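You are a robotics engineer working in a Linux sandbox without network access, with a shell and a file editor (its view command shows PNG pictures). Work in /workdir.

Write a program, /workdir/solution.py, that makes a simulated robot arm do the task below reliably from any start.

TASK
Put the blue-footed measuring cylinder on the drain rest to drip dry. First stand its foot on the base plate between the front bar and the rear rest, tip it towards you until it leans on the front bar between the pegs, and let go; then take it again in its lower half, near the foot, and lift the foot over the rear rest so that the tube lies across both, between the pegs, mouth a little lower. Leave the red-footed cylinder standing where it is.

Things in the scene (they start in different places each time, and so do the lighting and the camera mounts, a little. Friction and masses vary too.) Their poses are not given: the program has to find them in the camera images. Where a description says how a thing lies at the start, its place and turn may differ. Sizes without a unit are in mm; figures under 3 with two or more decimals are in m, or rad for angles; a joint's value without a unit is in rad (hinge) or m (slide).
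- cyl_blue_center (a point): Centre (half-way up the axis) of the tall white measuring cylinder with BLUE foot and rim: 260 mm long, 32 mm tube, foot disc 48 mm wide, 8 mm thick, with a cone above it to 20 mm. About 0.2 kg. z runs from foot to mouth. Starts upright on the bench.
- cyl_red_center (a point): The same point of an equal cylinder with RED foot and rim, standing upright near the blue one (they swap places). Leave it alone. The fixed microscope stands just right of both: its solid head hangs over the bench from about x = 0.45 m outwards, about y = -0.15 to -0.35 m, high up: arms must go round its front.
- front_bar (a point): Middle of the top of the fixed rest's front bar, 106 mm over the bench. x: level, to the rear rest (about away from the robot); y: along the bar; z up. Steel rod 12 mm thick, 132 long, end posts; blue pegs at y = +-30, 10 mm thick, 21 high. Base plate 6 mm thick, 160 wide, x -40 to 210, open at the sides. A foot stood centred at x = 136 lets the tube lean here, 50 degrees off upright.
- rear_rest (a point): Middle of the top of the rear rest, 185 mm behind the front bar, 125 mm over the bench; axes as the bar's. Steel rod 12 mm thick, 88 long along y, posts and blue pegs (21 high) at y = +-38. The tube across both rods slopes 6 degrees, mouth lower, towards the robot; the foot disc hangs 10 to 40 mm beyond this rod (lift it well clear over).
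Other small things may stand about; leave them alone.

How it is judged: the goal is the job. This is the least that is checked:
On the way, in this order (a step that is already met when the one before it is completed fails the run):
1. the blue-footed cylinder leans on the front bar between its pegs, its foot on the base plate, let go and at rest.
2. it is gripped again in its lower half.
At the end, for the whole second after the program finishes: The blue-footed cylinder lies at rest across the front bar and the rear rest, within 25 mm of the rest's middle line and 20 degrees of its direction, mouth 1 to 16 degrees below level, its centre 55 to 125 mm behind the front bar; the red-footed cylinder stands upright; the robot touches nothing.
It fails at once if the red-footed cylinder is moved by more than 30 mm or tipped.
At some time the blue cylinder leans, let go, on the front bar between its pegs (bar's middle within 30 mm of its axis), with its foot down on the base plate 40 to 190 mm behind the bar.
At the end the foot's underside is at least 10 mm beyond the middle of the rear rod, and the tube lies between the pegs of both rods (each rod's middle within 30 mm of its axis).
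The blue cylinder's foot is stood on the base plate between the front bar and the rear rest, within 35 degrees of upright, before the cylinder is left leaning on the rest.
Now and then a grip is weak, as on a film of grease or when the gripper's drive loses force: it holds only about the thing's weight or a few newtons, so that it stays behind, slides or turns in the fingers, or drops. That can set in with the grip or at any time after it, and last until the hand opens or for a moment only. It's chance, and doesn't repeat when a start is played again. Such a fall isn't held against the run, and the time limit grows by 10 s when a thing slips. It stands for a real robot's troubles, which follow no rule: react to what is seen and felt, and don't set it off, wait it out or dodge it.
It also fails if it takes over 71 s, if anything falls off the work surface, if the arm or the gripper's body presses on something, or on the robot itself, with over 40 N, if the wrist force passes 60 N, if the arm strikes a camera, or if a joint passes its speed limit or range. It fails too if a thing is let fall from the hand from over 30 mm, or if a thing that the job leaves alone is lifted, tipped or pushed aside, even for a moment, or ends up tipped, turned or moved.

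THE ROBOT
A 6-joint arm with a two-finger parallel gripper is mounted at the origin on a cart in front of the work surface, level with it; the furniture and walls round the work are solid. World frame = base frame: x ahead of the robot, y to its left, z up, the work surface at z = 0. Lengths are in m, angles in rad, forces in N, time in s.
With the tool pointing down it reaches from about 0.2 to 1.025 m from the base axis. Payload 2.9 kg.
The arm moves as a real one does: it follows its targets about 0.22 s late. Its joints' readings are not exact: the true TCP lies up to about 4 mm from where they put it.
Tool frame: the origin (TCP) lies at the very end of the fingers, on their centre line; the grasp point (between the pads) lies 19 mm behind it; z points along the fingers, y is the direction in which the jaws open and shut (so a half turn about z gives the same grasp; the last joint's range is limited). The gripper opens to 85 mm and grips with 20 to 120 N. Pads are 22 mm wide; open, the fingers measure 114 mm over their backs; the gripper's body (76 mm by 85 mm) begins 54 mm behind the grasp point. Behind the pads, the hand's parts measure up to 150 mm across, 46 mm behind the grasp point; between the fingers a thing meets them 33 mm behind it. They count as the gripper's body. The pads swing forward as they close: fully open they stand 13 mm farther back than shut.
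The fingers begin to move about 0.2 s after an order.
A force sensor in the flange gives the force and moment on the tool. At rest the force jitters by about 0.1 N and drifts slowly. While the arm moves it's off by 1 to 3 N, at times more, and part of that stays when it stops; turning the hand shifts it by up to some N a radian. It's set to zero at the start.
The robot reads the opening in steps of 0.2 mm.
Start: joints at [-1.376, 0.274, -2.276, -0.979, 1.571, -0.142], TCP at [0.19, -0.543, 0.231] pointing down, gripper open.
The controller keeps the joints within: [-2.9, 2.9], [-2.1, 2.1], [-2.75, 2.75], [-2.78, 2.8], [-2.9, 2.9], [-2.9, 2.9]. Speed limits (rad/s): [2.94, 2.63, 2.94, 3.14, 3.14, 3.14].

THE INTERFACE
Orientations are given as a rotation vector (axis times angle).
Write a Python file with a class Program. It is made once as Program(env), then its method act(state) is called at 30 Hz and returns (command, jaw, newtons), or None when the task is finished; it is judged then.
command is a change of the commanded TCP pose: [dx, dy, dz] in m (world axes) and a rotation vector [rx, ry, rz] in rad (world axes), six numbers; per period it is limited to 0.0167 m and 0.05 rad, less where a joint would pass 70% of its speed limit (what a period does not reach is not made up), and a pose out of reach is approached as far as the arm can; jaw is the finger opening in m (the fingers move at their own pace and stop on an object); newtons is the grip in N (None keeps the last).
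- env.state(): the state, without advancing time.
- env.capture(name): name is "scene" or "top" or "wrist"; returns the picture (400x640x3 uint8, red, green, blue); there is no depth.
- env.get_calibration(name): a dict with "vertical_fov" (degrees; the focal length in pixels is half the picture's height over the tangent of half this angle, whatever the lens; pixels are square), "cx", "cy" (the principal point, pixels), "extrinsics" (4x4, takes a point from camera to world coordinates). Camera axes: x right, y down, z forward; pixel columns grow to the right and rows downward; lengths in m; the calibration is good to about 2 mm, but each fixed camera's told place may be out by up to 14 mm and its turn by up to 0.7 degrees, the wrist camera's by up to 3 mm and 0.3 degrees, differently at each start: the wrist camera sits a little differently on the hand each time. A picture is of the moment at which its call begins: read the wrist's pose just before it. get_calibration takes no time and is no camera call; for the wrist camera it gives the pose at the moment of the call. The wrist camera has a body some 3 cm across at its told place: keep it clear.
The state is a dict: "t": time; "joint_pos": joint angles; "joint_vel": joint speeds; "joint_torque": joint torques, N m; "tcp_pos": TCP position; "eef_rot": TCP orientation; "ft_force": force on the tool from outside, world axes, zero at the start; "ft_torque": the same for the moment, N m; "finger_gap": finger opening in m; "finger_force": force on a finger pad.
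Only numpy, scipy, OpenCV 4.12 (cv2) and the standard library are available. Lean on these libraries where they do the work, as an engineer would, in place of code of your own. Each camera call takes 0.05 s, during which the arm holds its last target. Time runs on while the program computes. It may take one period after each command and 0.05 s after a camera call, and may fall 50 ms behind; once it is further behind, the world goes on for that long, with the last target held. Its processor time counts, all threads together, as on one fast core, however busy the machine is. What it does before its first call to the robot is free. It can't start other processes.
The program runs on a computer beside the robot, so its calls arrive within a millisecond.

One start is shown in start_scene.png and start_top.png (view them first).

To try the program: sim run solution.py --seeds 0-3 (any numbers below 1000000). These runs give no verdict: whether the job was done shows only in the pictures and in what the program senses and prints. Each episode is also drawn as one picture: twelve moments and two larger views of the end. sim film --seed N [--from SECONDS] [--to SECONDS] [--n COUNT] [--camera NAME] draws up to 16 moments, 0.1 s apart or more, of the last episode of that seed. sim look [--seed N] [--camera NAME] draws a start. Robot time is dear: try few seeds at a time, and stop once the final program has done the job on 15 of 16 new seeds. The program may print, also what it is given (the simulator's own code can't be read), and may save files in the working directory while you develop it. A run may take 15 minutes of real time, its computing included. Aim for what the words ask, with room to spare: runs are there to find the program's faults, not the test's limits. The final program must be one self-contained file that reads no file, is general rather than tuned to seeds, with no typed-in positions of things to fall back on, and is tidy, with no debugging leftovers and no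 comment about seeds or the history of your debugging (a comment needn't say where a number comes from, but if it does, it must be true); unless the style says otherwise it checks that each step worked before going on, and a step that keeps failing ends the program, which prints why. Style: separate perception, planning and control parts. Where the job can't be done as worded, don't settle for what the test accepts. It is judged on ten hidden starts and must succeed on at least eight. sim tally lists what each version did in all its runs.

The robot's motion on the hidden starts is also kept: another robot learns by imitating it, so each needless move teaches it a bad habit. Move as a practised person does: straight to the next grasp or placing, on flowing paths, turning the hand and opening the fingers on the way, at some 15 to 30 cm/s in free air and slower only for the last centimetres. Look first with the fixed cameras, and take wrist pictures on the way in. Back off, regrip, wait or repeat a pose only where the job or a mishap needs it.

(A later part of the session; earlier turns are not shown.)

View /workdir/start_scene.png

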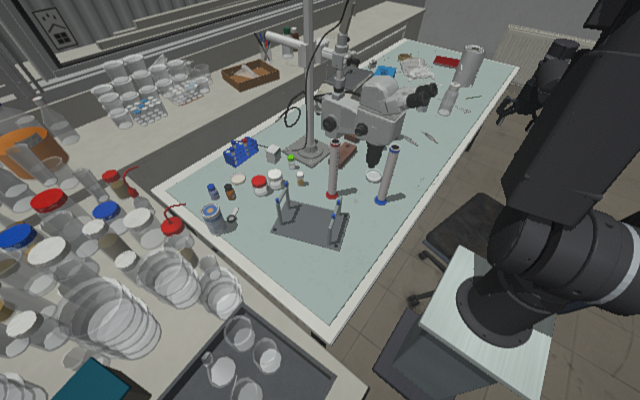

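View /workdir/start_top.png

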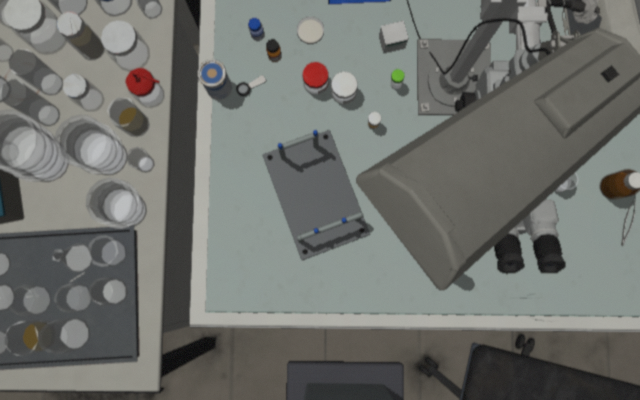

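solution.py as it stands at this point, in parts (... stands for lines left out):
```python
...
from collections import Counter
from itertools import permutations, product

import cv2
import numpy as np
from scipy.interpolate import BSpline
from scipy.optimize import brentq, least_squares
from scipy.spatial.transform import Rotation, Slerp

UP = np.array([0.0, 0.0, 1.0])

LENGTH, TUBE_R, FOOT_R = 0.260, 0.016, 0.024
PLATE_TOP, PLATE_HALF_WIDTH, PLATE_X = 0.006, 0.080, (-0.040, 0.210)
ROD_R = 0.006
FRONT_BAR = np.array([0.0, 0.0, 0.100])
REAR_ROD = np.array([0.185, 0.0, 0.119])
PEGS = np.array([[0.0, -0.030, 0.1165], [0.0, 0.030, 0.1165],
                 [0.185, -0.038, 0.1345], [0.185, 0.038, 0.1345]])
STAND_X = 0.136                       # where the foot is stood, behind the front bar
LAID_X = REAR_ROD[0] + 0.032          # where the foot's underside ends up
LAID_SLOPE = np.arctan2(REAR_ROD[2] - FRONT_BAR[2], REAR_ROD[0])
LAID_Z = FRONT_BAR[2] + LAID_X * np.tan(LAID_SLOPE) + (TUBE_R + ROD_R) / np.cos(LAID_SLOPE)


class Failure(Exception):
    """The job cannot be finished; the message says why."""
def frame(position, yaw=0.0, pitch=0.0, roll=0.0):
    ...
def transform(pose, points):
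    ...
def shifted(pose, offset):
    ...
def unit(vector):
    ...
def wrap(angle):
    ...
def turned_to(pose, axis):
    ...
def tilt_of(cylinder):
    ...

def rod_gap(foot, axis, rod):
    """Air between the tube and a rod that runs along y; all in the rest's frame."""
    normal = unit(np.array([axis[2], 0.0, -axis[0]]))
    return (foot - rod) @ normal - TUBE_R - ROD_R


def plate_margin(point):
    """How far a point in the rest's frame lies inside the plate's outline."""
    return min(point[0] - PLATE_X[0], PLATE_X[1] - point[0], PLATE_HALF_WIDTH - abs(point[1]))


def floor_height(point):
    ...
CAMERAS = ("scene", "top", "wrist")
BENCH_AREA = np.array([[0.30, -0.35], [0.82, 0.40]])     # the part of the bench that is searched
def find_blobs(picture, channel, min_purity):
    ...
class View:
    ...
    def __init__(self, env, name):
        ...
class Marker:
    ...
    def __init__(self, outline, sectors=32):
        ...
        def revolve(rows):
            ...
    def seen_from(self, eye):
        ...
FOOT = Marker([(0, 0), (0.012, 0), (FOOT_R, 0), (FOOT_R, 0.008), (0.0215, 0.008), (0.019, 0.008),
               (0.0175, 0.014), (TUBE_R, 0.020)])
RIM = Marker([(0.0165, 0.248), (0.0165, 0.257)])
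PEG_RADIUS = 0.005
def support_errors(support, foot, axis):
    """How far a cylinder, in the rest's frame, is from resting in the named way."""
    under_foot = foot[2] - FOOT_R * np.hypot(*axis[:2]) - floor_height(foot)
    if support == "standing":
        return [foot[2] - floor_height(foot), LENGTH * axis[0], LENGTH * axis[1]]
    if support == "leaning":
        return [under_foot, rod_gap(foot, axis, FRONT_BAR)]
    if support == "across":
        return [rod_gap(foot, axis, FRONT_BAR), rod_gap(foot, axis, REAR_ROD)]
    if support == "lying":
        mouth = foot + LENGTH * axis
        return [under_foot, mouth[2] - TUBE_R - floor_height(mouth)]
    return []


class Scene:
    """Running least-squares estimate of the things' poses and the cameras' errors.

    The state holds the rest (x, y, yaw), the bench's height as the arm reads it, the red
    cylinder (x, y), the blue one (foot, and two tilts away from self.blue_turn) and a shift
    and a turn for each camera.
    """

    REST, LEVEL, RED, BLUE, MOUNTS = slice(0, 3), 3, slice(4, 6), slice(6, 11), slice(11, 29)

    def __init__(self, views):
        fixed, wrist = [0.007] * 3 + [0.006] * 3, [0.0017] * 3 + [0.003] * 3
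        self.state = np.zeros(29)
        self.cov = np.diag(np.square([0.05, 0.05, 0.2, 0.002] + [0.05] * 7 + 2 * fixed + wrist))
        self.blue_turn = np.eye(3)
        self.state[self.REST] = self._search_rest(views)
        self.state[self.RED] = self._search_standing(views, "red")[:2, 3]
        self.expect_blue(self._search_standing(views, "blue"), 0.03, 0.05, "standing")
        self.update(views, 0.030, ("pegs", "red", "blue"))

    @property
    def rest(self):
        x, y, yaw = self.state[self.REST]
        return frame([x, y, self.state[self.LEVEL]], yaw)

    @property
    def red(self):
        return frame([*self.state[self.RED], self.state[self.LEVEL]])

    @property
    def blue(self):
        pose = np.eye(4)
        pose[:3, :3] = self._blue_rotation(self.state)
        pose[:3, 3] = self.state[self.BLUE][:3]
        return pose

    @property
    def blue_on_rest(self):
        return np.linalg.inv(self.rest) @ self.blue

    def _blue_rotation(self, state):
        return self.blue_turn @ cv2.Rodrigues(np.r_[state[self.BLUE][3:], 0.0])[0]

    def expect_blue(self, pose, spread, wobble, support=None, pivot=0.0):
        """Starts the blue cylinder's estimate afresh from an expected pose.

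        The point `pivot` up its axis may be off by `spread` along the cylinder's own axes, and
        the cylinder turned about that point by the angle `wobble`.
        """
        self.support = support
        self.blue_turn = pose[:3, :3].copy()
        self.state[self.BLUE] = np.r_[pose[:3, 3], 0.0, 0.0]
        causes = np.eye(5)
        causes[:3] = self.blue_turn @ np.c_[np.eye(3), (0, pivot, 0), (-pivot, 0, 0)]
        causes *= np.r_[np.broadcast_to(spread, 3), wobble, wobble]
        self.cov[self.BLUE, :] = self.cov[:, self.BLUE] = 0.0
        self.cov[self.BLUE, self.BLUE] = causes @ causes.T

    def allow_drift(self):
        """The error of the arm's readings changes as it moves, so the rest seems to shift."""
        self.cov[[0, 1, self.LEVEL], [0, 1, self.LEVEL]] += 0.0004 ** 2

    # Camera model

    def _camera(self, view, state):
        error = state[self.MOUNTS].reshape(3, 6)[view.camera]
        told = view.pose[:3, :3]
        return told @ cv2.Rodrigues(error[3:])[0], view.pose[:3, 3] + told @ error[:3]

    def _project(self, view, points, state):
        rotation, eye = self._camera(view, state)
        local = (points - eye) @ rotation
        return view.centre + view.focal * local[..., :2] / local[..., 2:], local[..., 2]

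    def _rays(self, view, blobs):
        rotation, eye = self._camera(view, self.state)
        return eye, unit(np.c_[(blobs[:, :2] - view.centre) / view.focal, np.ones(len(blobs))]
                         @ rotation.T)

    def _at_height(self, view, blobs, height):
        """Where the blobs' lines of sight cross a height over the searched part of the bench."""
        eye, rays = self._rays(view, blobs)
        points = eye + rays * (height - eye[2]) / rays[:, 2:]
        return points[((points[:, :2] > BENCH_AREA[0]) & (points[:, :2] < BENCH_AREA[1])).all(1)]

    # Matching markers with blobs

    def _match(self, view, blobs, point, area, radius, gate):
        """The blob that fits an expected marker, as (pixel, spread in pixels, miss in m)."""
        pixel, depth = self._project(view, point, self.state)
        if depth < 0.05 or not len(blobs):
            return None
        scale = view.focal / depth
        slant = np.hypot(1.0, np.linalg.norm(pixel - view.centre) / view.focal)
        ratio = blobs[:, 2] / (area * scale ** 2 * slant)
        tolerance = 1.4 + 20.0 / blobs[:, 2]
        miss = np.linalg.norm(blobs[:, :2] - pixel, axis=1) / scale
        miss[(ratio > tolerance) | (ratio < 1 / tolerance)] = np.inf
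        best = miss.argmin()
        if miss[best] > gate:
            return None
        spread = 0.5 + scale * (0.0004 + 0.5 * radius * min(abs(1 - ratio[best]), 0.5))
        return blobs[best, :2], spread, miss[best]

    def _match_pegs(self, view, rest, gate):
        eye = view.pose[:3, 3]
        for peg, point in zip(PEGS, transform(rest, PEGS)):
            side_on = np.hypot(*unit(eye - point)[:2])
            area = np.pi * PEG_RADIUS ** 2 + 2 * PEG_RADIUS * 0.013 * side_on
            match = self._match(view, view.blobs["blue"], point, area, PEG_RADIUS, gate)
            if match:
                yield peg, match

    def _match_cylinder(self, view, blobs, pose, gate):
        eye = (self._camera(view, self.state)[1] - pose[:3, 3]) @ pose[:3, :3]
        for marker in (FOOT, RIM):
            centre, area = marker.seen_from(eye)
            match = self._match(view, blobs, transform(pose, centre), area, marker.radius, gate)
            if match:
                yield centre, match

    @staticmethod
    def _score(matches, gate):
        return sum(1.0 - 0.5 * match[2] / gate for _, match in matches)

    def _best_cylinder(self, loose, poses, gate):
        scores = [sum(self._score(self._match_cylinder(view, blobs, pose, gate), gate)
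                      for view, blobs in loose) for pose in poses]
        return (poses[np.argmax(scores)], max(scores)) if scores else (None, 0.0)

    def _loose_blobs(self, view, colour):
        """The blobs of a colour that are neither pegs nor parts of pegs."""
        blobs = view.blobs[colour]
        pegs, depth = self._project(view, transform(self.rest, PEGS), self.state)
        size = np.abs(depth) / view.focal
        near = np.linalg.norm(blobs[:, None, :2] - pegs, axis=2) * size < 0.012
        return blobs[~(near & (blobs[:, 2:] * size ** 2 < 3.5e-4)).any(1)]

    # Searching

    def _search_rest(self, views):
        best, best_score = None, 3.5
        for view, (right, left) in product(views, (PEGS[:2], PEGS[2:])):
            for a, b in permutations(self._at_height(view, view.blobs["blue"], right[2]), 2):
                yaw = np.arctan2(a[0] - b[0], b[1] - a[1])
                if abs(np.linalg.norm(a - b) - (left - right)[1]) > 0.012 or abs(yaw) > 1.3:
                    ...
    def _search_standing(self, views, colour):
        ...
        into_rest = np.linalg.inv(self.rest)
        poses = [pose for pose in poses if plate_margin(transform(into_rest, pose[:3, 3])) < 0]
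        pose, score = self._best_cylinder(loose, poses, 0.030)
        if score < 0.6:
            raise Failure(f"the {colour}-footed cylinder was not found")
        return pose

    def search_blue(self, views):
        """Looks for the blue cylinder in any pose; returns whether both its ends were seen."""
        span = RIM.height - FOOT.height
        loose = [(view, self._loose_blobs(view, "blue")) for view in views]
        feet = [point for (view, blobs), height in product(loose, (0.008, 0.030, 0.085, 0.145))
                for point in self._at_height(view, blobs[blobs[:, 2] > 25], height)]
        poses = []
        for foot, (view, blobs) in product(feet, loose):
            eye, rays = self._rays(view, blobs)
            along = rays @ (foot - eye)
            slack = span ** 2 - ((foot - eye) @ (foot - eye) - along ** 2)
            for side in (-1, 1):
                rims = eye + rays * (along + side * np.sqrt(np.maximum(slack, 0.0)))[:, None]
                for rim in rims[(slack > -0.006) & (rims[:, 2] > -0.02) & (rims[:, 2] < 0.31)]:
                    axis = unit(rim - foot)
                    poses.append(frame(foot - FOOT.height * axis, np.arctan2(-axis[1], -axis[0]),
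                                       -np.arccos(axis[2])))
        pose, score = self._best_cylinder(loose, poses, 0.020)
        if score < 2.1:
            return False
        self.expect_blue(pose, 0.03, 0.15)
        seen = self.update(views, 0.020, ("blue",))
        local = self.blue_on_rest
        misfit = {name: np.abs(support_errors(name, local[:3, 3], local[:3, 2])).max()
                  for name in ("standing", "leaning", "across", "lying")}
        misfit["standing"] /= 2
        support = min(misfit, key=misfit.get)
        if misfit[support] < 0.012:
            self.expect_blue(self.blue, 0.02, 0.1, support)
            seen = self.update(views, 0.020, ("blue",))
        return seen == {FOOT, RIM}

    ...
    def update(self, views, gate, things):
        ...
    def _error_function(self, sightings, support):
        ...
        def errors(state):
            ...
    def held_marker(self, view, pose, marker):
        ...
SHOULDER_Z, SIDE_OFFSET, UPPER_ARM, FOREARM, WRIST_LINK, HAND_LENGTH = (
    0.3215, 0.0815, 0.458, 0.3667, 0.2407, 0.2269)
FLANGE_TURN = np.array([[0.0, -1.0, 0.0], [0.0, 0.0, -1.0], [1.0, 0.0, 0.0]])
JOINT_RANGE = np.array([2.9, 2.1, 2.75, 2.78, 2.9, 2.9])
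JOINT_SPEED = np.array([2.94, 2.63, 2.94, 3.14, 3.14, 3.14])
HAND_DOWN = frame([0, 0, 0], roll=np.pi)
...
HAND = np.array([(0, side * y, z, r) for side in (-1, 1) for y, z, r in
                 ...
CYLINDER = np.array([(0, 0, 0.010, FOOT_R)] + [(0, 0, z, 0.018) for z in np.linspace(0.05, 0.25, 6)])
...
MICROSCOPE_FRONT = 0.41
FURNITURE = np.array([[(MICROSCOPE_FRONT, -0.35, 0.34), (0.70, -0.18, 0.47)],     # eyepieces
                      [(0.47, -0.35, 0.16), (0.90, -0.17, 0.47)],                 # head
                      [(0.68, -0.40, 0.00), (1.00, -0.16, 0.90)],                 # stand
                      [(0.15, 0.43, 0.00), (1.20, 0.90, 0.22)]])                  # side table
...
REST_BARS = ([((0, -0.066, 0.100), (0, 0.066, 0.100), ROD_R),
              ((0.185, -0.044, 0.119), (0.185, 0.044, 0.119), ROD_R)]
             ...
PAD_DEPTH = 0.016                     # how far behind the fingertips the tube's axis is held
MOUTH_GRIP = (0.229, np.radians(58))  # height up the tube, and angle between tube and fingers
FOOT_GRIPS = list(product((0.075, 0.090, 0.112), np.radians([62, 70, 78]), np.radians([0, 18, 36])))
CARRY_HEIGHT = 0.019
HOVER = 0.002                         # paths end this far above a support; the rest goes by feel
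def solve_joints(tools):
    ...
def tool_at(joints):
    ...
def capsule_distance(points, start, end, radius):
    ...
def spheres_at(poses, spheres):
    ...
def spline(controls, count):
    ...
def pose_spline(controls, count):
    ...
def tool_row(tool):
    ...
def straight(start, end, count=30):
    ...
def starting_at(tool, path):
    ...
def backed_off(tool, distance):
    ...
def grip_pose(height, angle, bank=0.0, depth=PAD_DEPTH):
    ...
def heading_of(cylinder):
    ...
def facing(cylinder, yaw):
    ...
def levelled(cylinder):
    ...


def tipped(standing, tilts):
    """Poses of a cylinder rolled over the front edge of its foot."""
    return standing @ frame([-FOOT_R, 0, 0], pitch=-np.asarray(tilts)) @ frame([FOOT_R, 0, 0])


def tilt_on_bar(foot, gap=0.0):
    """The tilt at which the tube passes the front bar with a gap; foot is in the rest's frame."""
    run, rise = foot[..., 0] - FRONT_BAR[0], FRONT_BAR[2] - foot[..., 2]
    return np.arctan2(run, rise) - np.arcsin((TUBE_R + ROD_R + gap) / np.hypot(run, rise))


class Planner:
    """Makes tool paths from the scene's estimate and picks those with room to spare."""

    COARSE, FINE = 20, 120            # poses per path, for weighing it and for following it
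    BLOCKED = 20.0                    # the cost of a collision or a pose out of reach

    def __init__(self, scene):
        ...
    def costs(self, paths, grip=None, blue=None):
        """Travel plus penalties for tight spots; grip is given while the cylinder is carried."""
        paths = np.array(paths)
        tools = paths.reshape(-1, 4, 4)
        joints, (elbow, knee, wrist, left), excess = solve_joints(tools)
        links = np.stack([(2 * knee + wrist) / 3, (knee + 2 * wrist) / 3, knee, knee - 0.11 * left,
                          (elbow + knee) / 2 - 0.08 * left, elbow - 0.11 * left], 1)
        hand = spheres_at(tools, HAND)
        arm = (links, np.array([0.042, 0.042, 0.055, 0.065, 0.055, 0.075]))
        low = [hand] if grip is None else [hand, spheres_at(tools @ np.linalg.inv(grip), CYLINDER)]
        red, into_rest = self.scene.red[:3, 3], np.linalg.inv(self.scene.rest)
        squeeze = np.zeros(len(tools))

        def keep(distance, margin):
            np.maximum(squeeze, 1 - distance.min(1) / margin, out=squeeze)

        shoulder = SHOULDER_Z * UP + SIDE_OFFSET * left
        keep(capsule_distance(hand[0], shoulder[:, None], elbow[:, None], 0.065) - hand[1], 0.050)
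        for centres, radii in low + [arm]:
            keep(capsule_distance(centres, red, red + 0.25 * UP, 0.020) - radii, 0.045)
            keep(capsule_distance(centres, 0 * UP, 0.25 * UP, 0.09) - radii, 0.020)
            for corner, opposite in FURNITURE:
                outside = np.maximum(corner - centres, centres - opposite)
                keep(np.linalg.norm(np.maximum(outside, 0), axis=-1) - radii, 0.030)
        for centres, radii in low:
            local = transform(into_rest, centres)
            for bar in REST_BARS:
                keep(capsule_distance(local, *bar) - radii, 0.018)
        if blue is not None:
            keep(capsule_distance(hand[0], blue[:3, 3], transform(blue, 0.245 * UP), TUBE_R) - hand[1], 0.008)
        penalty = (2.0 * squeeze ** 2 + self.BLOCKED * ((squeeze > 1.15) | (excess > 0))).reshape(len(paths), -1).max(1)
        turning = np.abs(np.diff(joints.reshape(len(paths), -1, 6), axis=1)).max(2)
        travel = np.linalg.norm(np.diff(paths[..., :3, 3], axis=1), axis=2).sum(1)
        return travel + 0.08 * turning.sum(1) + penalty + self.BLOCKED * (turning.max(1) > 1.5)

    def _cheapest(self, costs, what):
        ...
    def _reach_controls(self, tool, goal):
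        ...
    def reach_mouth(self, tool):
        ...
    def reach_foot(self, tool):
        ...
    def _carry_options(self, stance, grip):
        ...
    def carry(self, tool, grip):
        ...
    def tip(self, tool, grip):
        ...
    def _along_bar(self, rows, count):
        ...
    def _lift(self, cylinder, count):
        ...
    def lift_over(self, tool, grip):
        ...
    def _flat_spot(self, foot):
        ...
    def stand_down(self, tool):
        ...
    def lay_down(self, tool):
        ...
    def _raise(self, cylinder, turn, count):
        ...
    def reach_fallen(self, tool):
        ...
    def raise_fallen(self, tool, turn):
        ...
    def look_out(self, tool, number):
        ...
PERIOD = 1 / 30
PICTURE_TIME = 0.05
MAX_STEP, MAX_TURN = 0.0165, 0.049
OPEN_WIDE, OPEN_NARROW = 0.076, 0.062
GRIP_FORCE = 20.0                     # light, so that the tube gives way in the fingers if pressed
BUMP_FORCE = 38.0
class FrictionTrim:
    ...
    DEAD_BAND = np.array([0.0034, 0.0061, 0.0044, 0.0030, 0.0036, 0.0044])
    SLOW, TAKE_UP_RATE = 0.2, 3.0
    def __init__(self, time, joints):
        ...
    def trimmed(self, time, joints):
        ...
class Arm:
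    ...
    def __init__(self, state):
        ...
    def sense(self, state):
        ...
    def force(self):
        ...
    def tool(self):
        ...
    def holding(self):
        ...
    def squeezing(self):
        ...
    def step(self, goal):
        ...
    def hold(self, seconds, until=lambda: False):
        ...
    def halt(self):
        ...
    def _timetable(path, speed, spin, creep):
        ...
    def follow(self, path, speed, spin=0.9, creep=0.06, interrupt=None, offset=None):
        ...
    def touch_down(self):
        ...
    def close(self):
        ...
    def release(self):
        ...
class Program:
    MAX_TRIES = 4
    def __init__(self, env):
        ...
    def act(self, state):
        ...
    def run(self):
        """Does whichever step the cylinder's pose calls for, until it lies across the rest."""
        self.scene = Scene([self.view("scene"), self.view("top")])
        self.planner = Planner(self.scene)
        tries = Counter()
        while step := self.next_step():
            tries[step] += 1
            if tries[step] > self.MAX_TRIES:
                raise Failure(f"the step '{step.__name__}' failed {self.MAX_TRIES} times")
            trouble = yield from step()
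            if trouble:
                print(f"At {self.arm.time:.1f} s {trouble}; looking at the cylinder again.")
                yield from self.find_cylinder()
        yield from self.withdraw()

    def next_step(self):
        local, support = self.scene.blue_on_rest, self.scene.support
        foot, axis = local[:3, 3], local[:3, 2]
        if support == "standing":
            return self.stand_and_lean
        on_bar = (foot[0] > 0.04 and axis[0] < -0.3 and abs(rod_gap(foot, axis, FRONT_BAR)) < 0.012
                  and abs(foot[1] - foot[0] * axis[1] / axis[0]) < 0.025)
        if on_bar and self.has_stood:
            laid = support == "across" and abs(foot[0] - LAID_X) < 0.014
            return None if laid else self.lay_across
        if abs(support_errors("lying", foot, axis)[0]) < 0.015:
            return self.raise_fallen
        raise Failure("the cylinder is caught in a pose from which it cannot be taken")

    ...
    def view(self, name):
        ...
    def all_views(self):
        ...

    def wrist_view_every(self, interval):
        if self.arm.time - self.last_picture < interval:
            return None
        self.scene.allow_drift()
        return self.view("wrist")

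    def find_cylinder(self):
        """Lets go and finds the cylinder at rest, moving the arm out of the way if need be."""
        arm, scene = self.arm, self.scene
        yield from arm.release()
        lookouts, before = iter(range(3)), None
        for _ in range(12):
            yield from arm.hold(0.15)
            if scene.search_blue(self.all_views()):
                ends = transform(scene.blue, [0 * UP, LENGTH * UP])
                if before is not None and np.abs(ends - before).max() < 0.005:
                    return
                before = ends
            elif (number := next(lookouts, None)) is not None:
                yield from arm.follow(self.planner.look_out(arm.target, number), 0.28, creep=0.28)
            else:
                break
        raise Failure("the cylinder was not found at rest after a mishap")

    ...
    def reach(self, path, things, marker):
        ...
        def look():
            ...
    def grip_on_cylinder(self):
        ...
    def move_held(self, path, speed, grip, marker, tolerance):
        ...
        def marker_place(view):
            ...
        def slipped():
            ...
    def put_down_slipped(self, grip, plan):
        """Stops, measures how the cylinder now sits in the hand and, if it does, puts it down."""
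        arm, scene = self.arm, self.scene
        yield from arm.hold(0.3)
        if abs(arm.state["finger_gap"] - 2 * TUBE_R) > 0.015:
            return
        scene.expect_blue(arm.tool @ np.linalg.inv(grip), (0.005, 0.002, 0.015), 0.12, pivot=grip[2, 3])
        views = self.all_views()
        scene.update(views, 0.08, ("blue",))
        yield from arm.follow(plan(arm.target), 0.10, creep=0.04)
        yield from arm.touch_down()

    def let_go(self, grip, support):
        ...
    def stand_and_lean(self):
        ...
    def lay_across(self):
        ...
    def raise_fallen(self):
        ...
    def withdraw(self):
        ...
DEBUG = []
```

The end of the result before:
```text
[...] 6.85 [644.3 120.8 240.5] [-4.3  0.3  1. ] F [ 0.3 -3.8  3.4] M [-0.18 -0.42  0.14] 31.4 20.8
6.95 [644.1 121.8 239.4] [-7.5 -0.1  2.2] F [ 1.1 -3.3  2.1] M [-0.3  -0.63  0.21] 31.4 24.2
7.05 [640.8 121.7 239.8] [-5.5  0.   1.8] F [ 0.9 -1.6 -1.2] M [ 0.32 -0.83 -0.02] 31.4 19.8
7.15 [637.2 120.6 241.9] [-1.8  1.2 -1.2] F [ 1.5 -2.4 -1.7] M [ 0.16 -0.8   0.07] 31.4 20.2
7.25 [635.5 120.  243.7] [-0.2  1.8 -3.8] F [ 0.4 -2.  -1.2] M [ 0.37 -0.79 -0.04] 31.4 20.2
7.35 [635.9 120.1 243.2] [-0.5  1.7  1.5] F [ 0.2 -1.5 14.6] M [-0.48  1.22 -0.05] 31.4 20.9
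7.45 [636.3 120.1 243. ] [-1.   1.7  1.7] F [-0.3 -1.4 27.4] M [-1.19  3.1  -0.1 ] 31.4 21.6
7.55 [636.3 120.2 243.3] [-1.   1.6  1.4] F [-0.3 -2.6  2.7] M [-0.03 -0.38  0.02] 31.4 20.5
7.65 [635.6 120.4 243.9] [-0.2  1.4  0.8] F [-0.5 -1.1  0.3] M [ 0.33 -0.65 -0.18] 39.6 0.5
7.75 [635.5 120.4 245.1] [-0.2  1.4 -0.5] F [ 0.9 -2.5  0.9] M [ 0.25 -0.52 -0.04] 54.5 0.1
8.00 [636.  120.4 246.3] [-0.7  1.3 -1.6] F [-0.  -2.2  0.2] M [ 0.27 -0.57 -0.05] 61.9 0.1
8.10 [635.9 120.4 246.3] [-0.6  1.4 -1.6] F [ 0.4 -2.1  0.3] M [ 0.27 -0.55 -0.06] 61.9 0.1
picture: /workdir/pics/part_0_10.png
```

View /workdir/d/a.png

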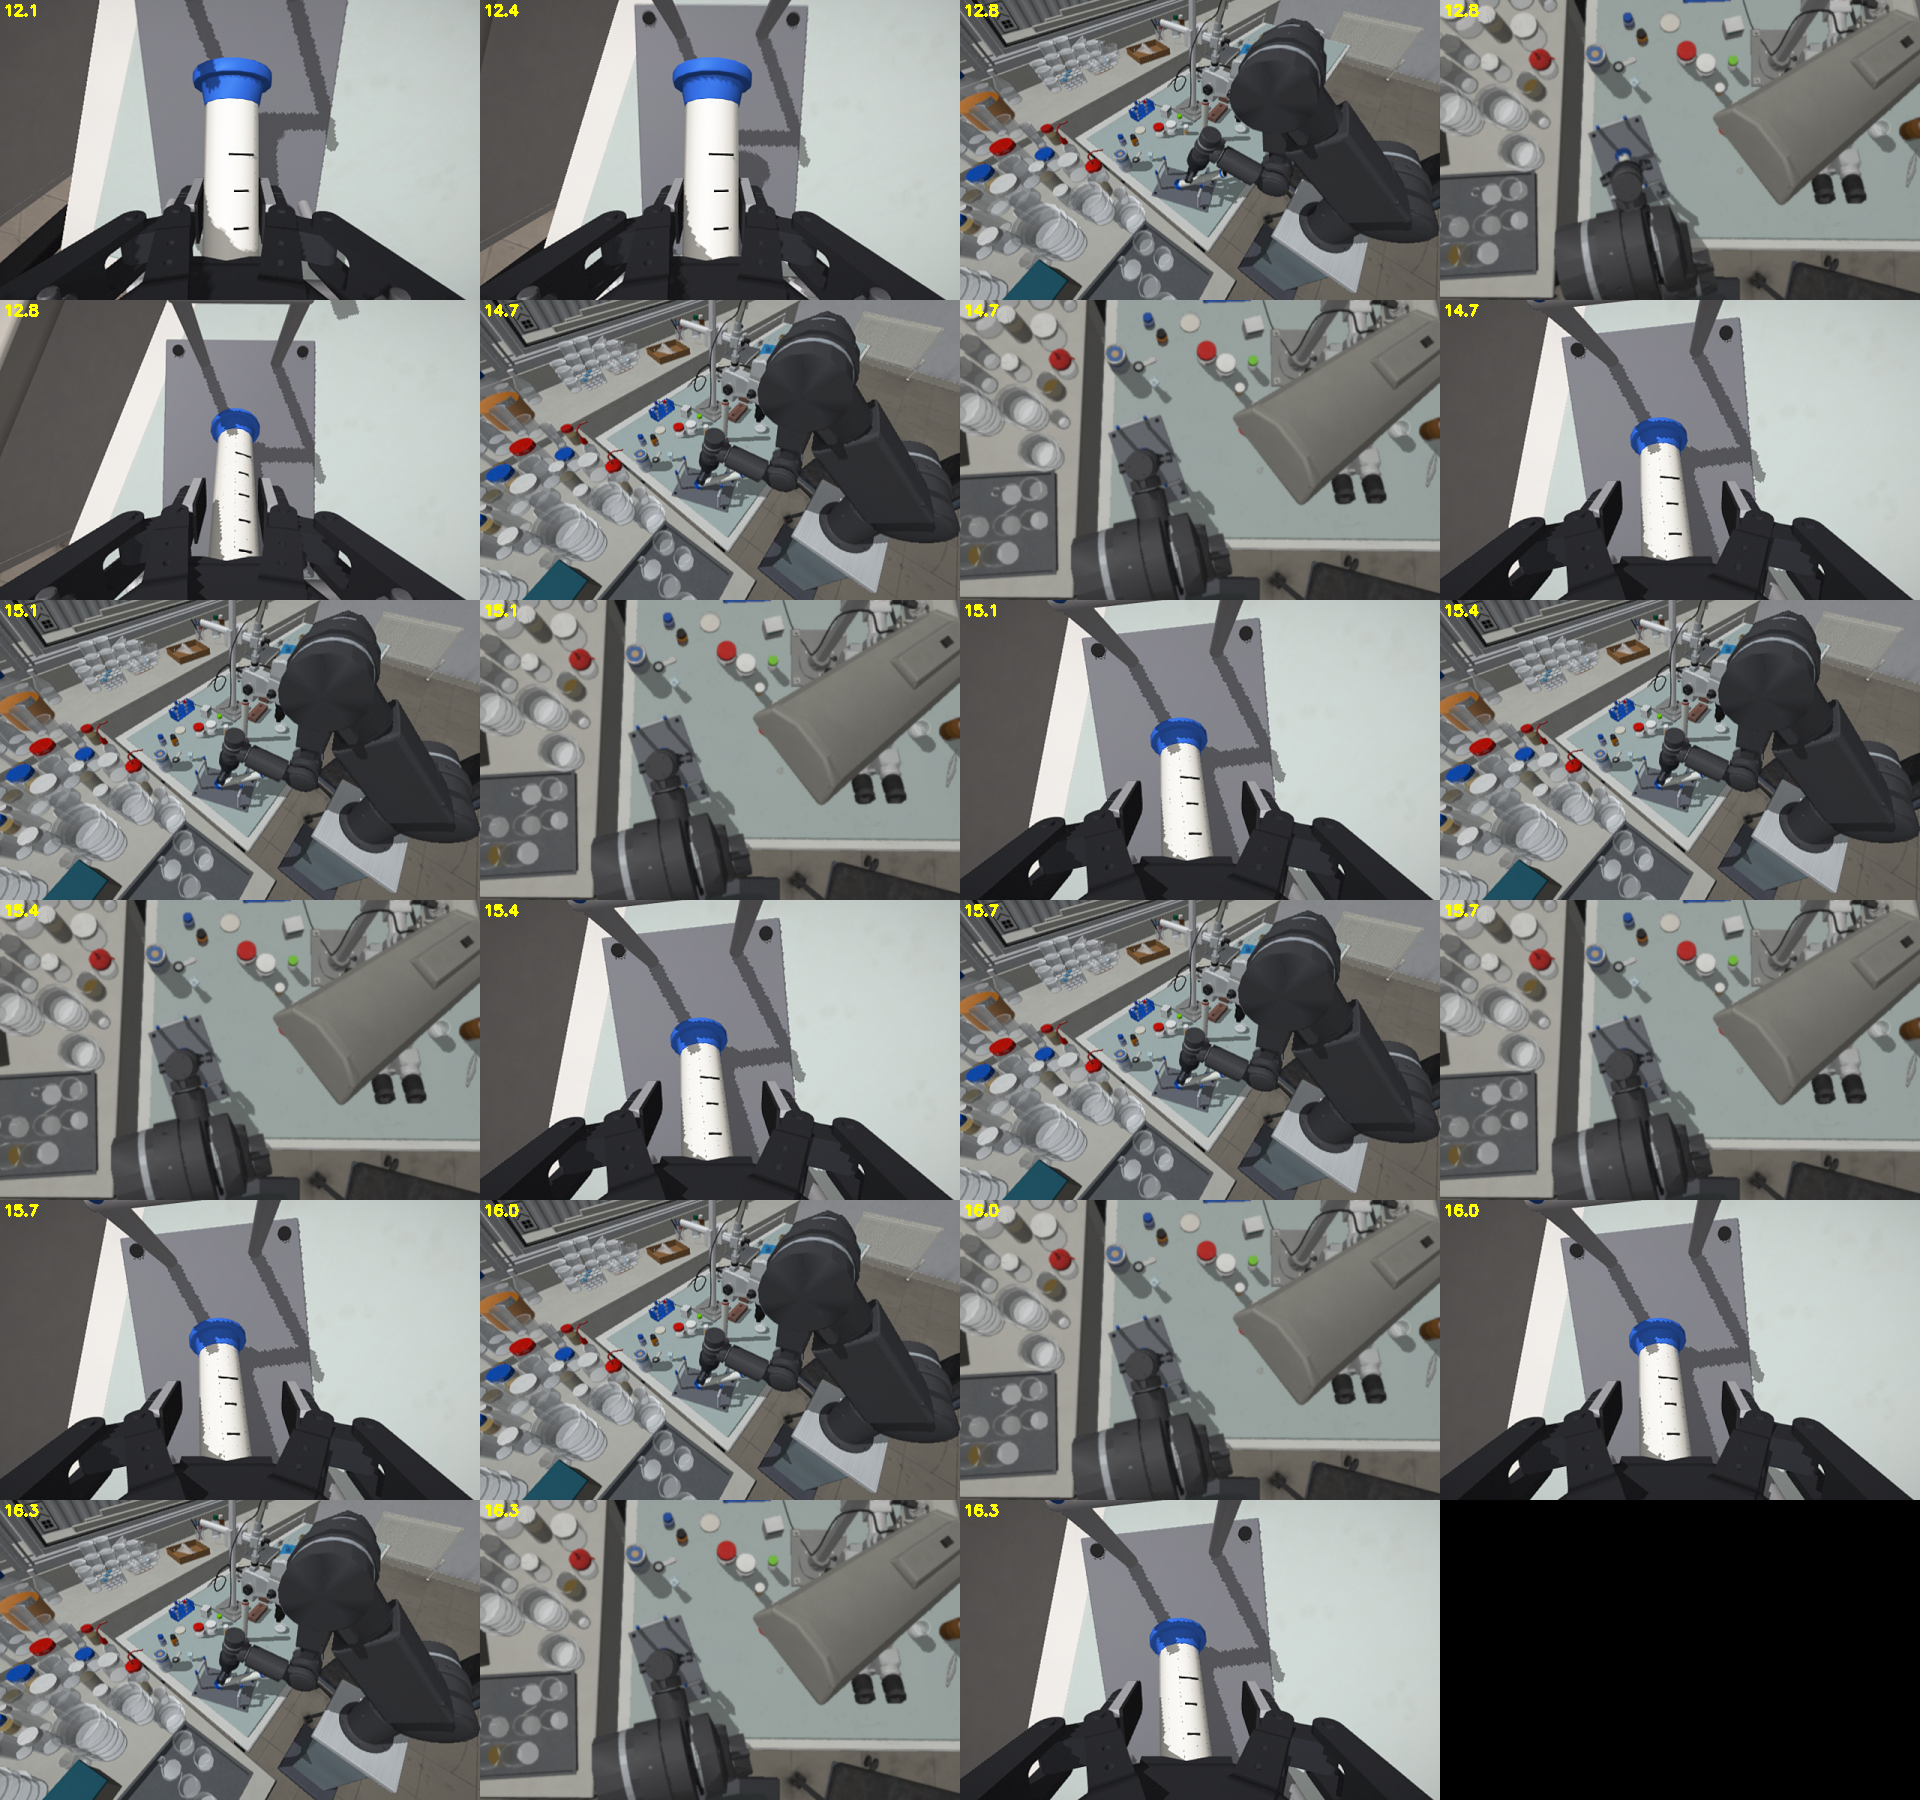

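```bash
cd /workdir; cat > dev/replay.py <<'E'
from dev.off import *
class REnv:
    def __init__(s,p): s.p=list(p)
    def get_calibration(s,n): assert s.p[0][0]==n; return s.p[0][2]
    def capture(s,n): return s.p.pop(0)[3]
def replay(i,T=99):
    st,p=load(i);e=REnv(p);P=S.Program(e)
    for s,_,_ in st:
        if s['t']>T or P.act(s) is None: break
    return P,e
E
python3 - <<'E'
from dev.replay import *
P,e=replay('4669');sc=P.scene;pl=P.planner;print(sc.state[:11],S.tool_row(P.arm.target))
g=S.grip_pose(*S.MOUTH_GRIP)
for yaw in (S.tool_row(P.arm.target)[3],.2,.5,.8):
    st=S.frame(sc.blue[:3,3],yaw);p=S.pose_spline(pl._reach_controls(P.arm.target,st@g),20)@S.HAND_DOWN
    print(yaw,pl.costs([p],blue=sc.blue),pl.costs([p]),S.solve_joints(p)[2].max(),pl._carry_options(st,g)[1].min())
print(np.linalg.inv(P.arm.target)@sc.blue@[0,0,.229,1])
E
```

```text
At 7.4 s the cylinder slipped while it was carried; looking at the cylinder again.
Giving up: no clear path to the cylinder's mouth.
[ 0.5217  0.1251  0.3941 -0.0002  0.4332 -0.0525  0.6399  0.1394  0.006   0.022   0.024 ] [0.6353 0.1218 0.2447 0.4904 0.971  0.1099]
0.490385183712277 [24.1295] [0.0288] -0.3894104509545685 0.11054912313874296
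0.2 [24.1384] [0.0377] -0.3717707740882106 0.11063498764066046
0.5 [24.1299] [0.0292] -0.3894104509545685 0.11092271899652803
0.8 [24.4938] [0.393] -0.056160036416853076 0.12662160370720865
[ 0.0149 -0.0137 -0.0031  1.    ]
```

```bash
cd /workdir; python3 -c "
from dev.u import *
P=[p for p in load('4669')[1] if p[1]>5.9][:12]
L=[]
for n,t,c,im in P:
    if n!='wrist':
        u,v=pj(c,[.64,.13,.12]).astype(int);im=cv2.resize(im[max(v-62,0):v+63,u-100:u+100],(640,400),interpolation=cv2.INTER_CUBIC)
    im=im.copy();cv2.putText(im,'%.1f'%t,(3,25),0,.8,(255,255,0),2);L.append(im)
sv('d/a.png',grid(L,3))"
```

View /workdir/d/a.png

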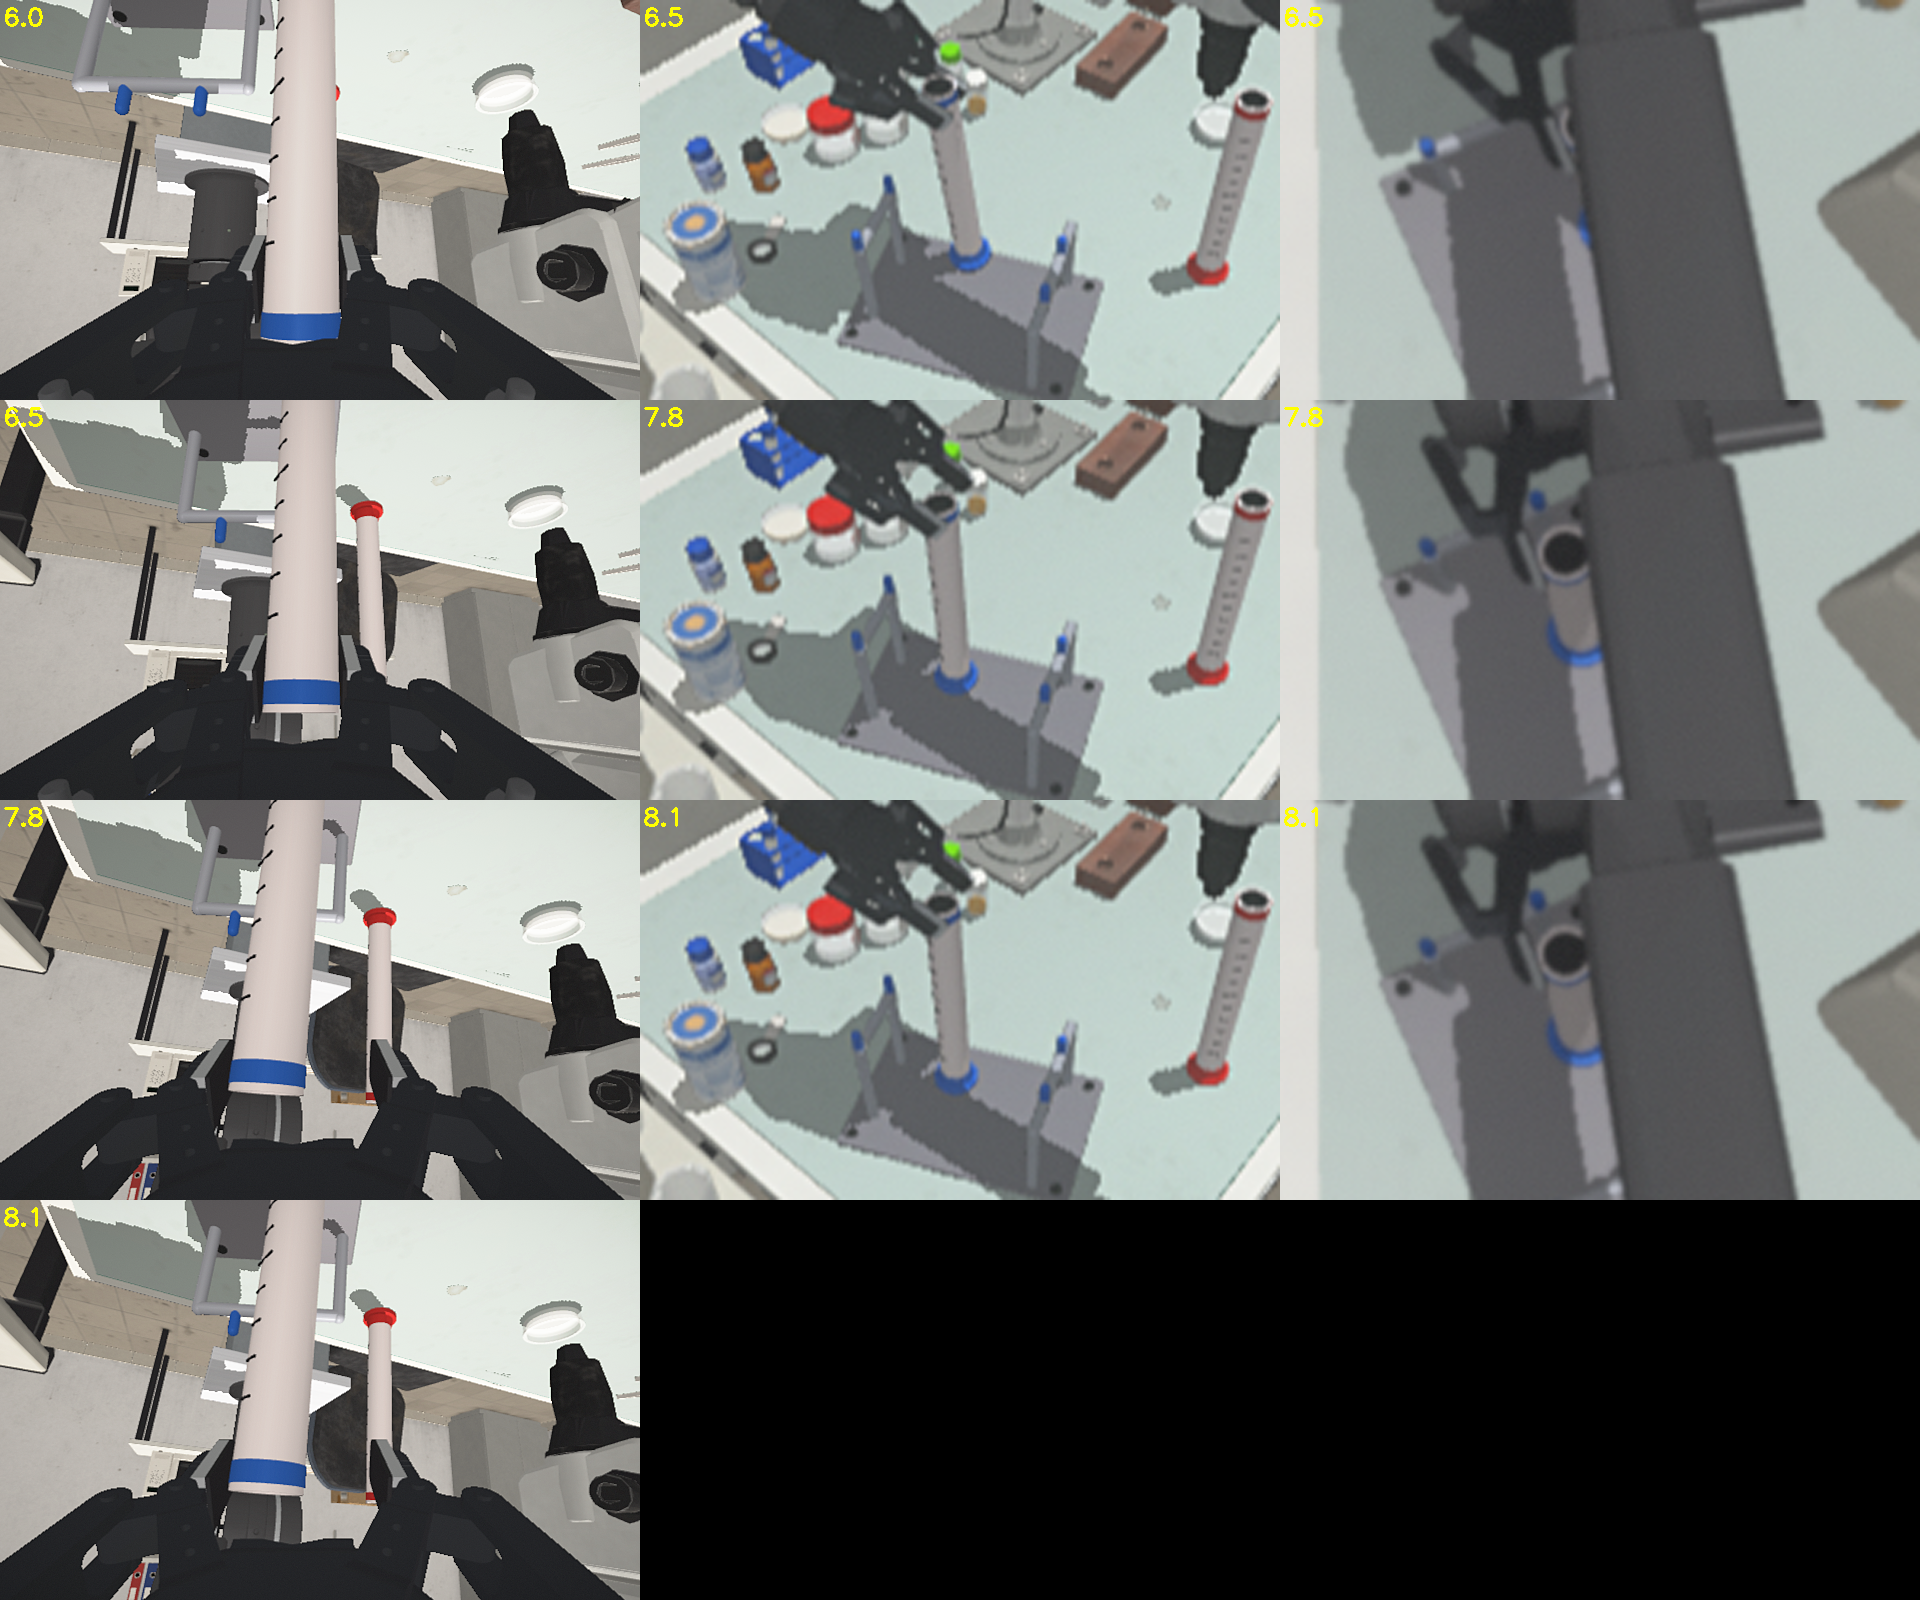

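```bash
cd /workdir; python3 - <<'E'
s=open('solution.py').read()
def rep(a,b):
    global s
    assert s.count(a)==1,a
    s=s.replace(a,b)
def between(a,b,new):
    global s
    i=s.index(a);j=s.index(b,i) if b else len(s);s=s[:i]+new+s[j:]
rep("np.broadcast_to(spread, 3), wobble, wobble]","np.broadcast_to(spread, 3), np.broadcast_to(wobble, 2)]")
rep("the cylinder turned about that point by the angle `wobble`.","the cylinder turned about that point by the angles `wobble` about its x and y.")
rep('''        self.blue_turn = np.eye(3)
''','''        self.blue_turn = np.eye(3)
        self.clutter = {}
''')
rep('''        self.update(views, 0.030, ("pegs", "red", "blue"))
''','''        self.update(views, 0.030, ("pegs", "red", "blue"))
        for view in views:
            blobs = view.blobs["blue"]
            ends = self._project(view, transform(self.blue, [FOOT.height * UP, RIM.height * UP]), self.state)[0]
            self.clutter[view.camera, "blue"] = blobs[cdist(blobs[:, :2], ends).min(1) > 12]
''')
rep("from scipy.spatial.transform","from scipy.spatial.distance import cdist\nfrom scipy.spatial.transform")
between("    def _loose_blobs","    # Searching",'''    def _loose_blobs(self, view, colour):
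        """The blobs of a colour that belong neither to pegs nor to the clutter seen at the start."""
        blobs = view.blobs[colour]
        pegs, depth = self._project(view, transform(self.rest, PEGS), self.state)
        size = np.abs(depth) / view.focal
        is_peg = (cdist(blobs[:, :2], pegs) * size < 0.012) & (blobs[:, 2:] * size ** 2 < 3.5e-4)
        clutter = self.clutter.get((view.camera, colour), np.empty((0, 3)))
        is_clutter = (cdist(blobs[:, :2], clutter[:, :2]) < 4) & (blobs[:, 2:] < 1.4 * clutter[:, 2] + 10)
        return blobs[~is_peg.any(1) & ~is_clutter.any(1)]

''')
between("    def search_blue","    # Fitting",'''    def _possible_feet(self, loose):
        return [point for (view, blobs), height in product(loose, (0.008, 0.028, 0.085, 0.145))
                for point in self._at_height(view, blobs[blobs[:, 2] > 25], height)]

    def _settle_blue(self, views):
        """Fits the expected blue cylinder to the views and works out what it rests on."""
        self.update(views, 0.020, ("blue",))
        local = self.blue_on_rest
        misfit = {name: np.abs(support_errors(name, local[:3, 3], local[:3, 2])).max()
                  for name in ("standing", "leaning", "across", "lying")}
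        misfit["standing"] /= 2
        support = min(misfit, key=misfit.get)
        self.expect_blue(self.blue, 0.01, 0.05, support if misfit[support] < 0.012 else None, LENGTH / 2)
        return self.update(views, 0.020, ("blue",))

    def search_blue(self, views):
        """Looks for both ends of the blue cylinder, in any pose; returns whether it was found."""
        span = RIM.height - FOOT.height
        loose = [(view, self._loose_blobs(view, "blue")) for view in views]
        poses = []
        for foot, (view, blobs) in product(self._possible_feet(loose), loose):
            eye, rays = self._rays(view, blobs)
            along = rays @ (foot - eye)
            slack = span ** 2 - ((foot - eye) @ (foot - eye) - along ** 2)
            for side in (-1, 1):
                rims = eye + rays * (along + side * np.sqrt(np.maximum(slack, 0.0)))[:, None]
                for rim in rims[(slack > -0.006) & (rims[:, 2] > -0.02) & (rims[:, 2] < 0.31)]:
                    axis = unit(rim - foot)
                    poses.append(turned_to(frame(foot - FOOT.height * axis), axis))
        pose, score = self._best_cylinder(loose, poses, 0.020)
        if score < 2.1:
            return False
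        self.expect_blue(pose, 0.03, 0.15)
        return self._settle_blue(views) == {FOOT, RIM} and (self.support is not None or score > 3.1)

    def search_blue_on_bar(self, views):
        """Looks for the foot alone of a cylinder that is taken to lie between the front pegs."""
        loose = [(view, self._loose_blobs(view, "blue")) for view in views]
        feet = [transform(np.linalg.inv(self.rest), foot) for foot in self._possible_feet(loose)]
        poses = [self.rest @ frame(foot, np.arctan2(foot[1], foot[0]), -tilt_on_bar(foot))
                 @ frame(-FOOT.height * UP) for foot in feet if foot[0] > 0.05 and abs(foot[1]) < 0.07]
        pose, score = self._best_cylinder(loose, poses, 0.020)
        if score < 1.4:
            return False
        to_bar = np.linalg.norm(transform(self.rest, FRONT_BAR) - pose[:3, 3])
        self.expect_blue(pose, (0.002, 0.004, 0.03), 0.15, pivot=to_bar)
        return FOOT in self._settle_blue(views) and self.support in ("leaning", "across")

''')
i=s.index("def tilt_on_bar");j=s.index("class Planner");f=s[i:j];s=s[:i]+s[j:]
rep("def plate_margin",f+"def plate_margin")
rep("LAID_X = REAR_ROD[0] + 0.032","LAID_X = REAR_ROD[0] + 0.030")
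rep("abs(foot[0] - LAID_X) < 0.014","abs(foot[0] - LAID_X) < 0.010")
rep('''        penalty = (2.0 * squeeze ** 2 + self.BLOCKED * ((squeeze > 1.15) | (excess > 0))).reshape(len(paths), -1).max(1)
''','''        squeeze, excess = squeeze.reshape(len(paths), -1), excess.reshape(len(paths), -1)
        blocked = (squeeze > np.maximum(1.15, squeeze[:, :1] + 0.1)) | (excess > 0)
        penalty = (2.0 * squeeze ** 2 + self.BLOCKED * blocked).max(1)
''')
rep("yield from self.find_cylinder()","yield from self.find_cylinder(on_bar=step == self.lay_across and tries[step] < 3)")
rep('''    def find_cylinder(self):''','''    def find_cylinder(self, on_bar):''')
rep('''            if scene.search_blue(self.all_views()):
''','''            views = self.all_views()
            if scene.search_blue(views) or on_bar and scene.search_blue_on_bar(views):
''')
between("        if abs(arm.state[\"finger_gap\"] - 2 * TUBE_R) > 0.015:","        yield from arm.follow(plan(",'''        spare = arm.state["finger_gap"] - 2 * TUBE_R
        if abs(spare) > 0.012:
            return
        sideways = 0.008 + max(spare, 0.0) / 0.025
        scene.expect_blue(arm.tool @ np.linalg.inv(grip), (0.012, 0.0015, 0.015), (sideways, 0.12),
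                          pivot=grip[2, 3])
        seen = scene.update(self.all_views(), 0.08, ("blue",))
        fingertips = transform(np.linalg.inv(scene.blue), arm.tool[:3, 3])
        if not seen or np.hypot(*fingertips[:2]) > 0.030 or fingertips[:2] @ grip[:2, 2] < -0.004:
            return
''')
open('solution.py','w').write(s)
E
python3 - <<'E'
from dev.replay import *
P,e=replay('4669',6.4);st,p=load('4669')
for i,t in (('4669',6.7),('5831',13.0)):
    try:
        P,e=replay(i,t);print(P.scene.blue_on_rest[:3,[3,2]].T,np.linalg.inv(P.scene.blue)@P.arm.tool[:,3])
    except AssertionError: print('diverged')
P,e=replay('5831',12.4)
for t0 in (12.8,14.7,15.1,16.0):
    pp=[x for x in load('5831')[1] if abs(x[1]-t0)<.1];e=REnv(pp);V=[S.View(e,n) for n in S.CAMERAS];t=time.time()
    print(P.scene.search_blue(V),P.scene.search_blue_on_bar(V),P.scene.support,P.scene.blue_on_rest[:3,[3,2]].T.ravel(),time.time()-t)
E
```

```text
[[ 0.1109 -0.0558  0.0089]
 [ 0.0356  0.0094  0.9993]] [-0.0075  0.0024  0.2321  1.    ]
At 12.9 s the cylinder slipped while its foot was lifted; looking at the cylinder again.
[[ 0.1126  0.0063  0.0459]
 [-0.9286 -0.0268  0.3702]] [ 0.0408 -0.0018  0.0657  1.    ]
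True True leaning [ 0.1136  0.0031  0.0236 -0.7295 -0.0225  0.6836] 0.22579550743103027
True True leaning [ 0.1134  0.0029  0.0235 -0.7294 -0.0008  0.6841] 0.17688918113708496
True True leaning [ 0.1136  0.0029  0.0236 -0.7301 -0.0026  0.6833] 0.17413043975830078
True True leaning [ 0.1138  0.0029  0.0236 -0.7305 -0.0057  0.6829] 0.1913149356842041
```

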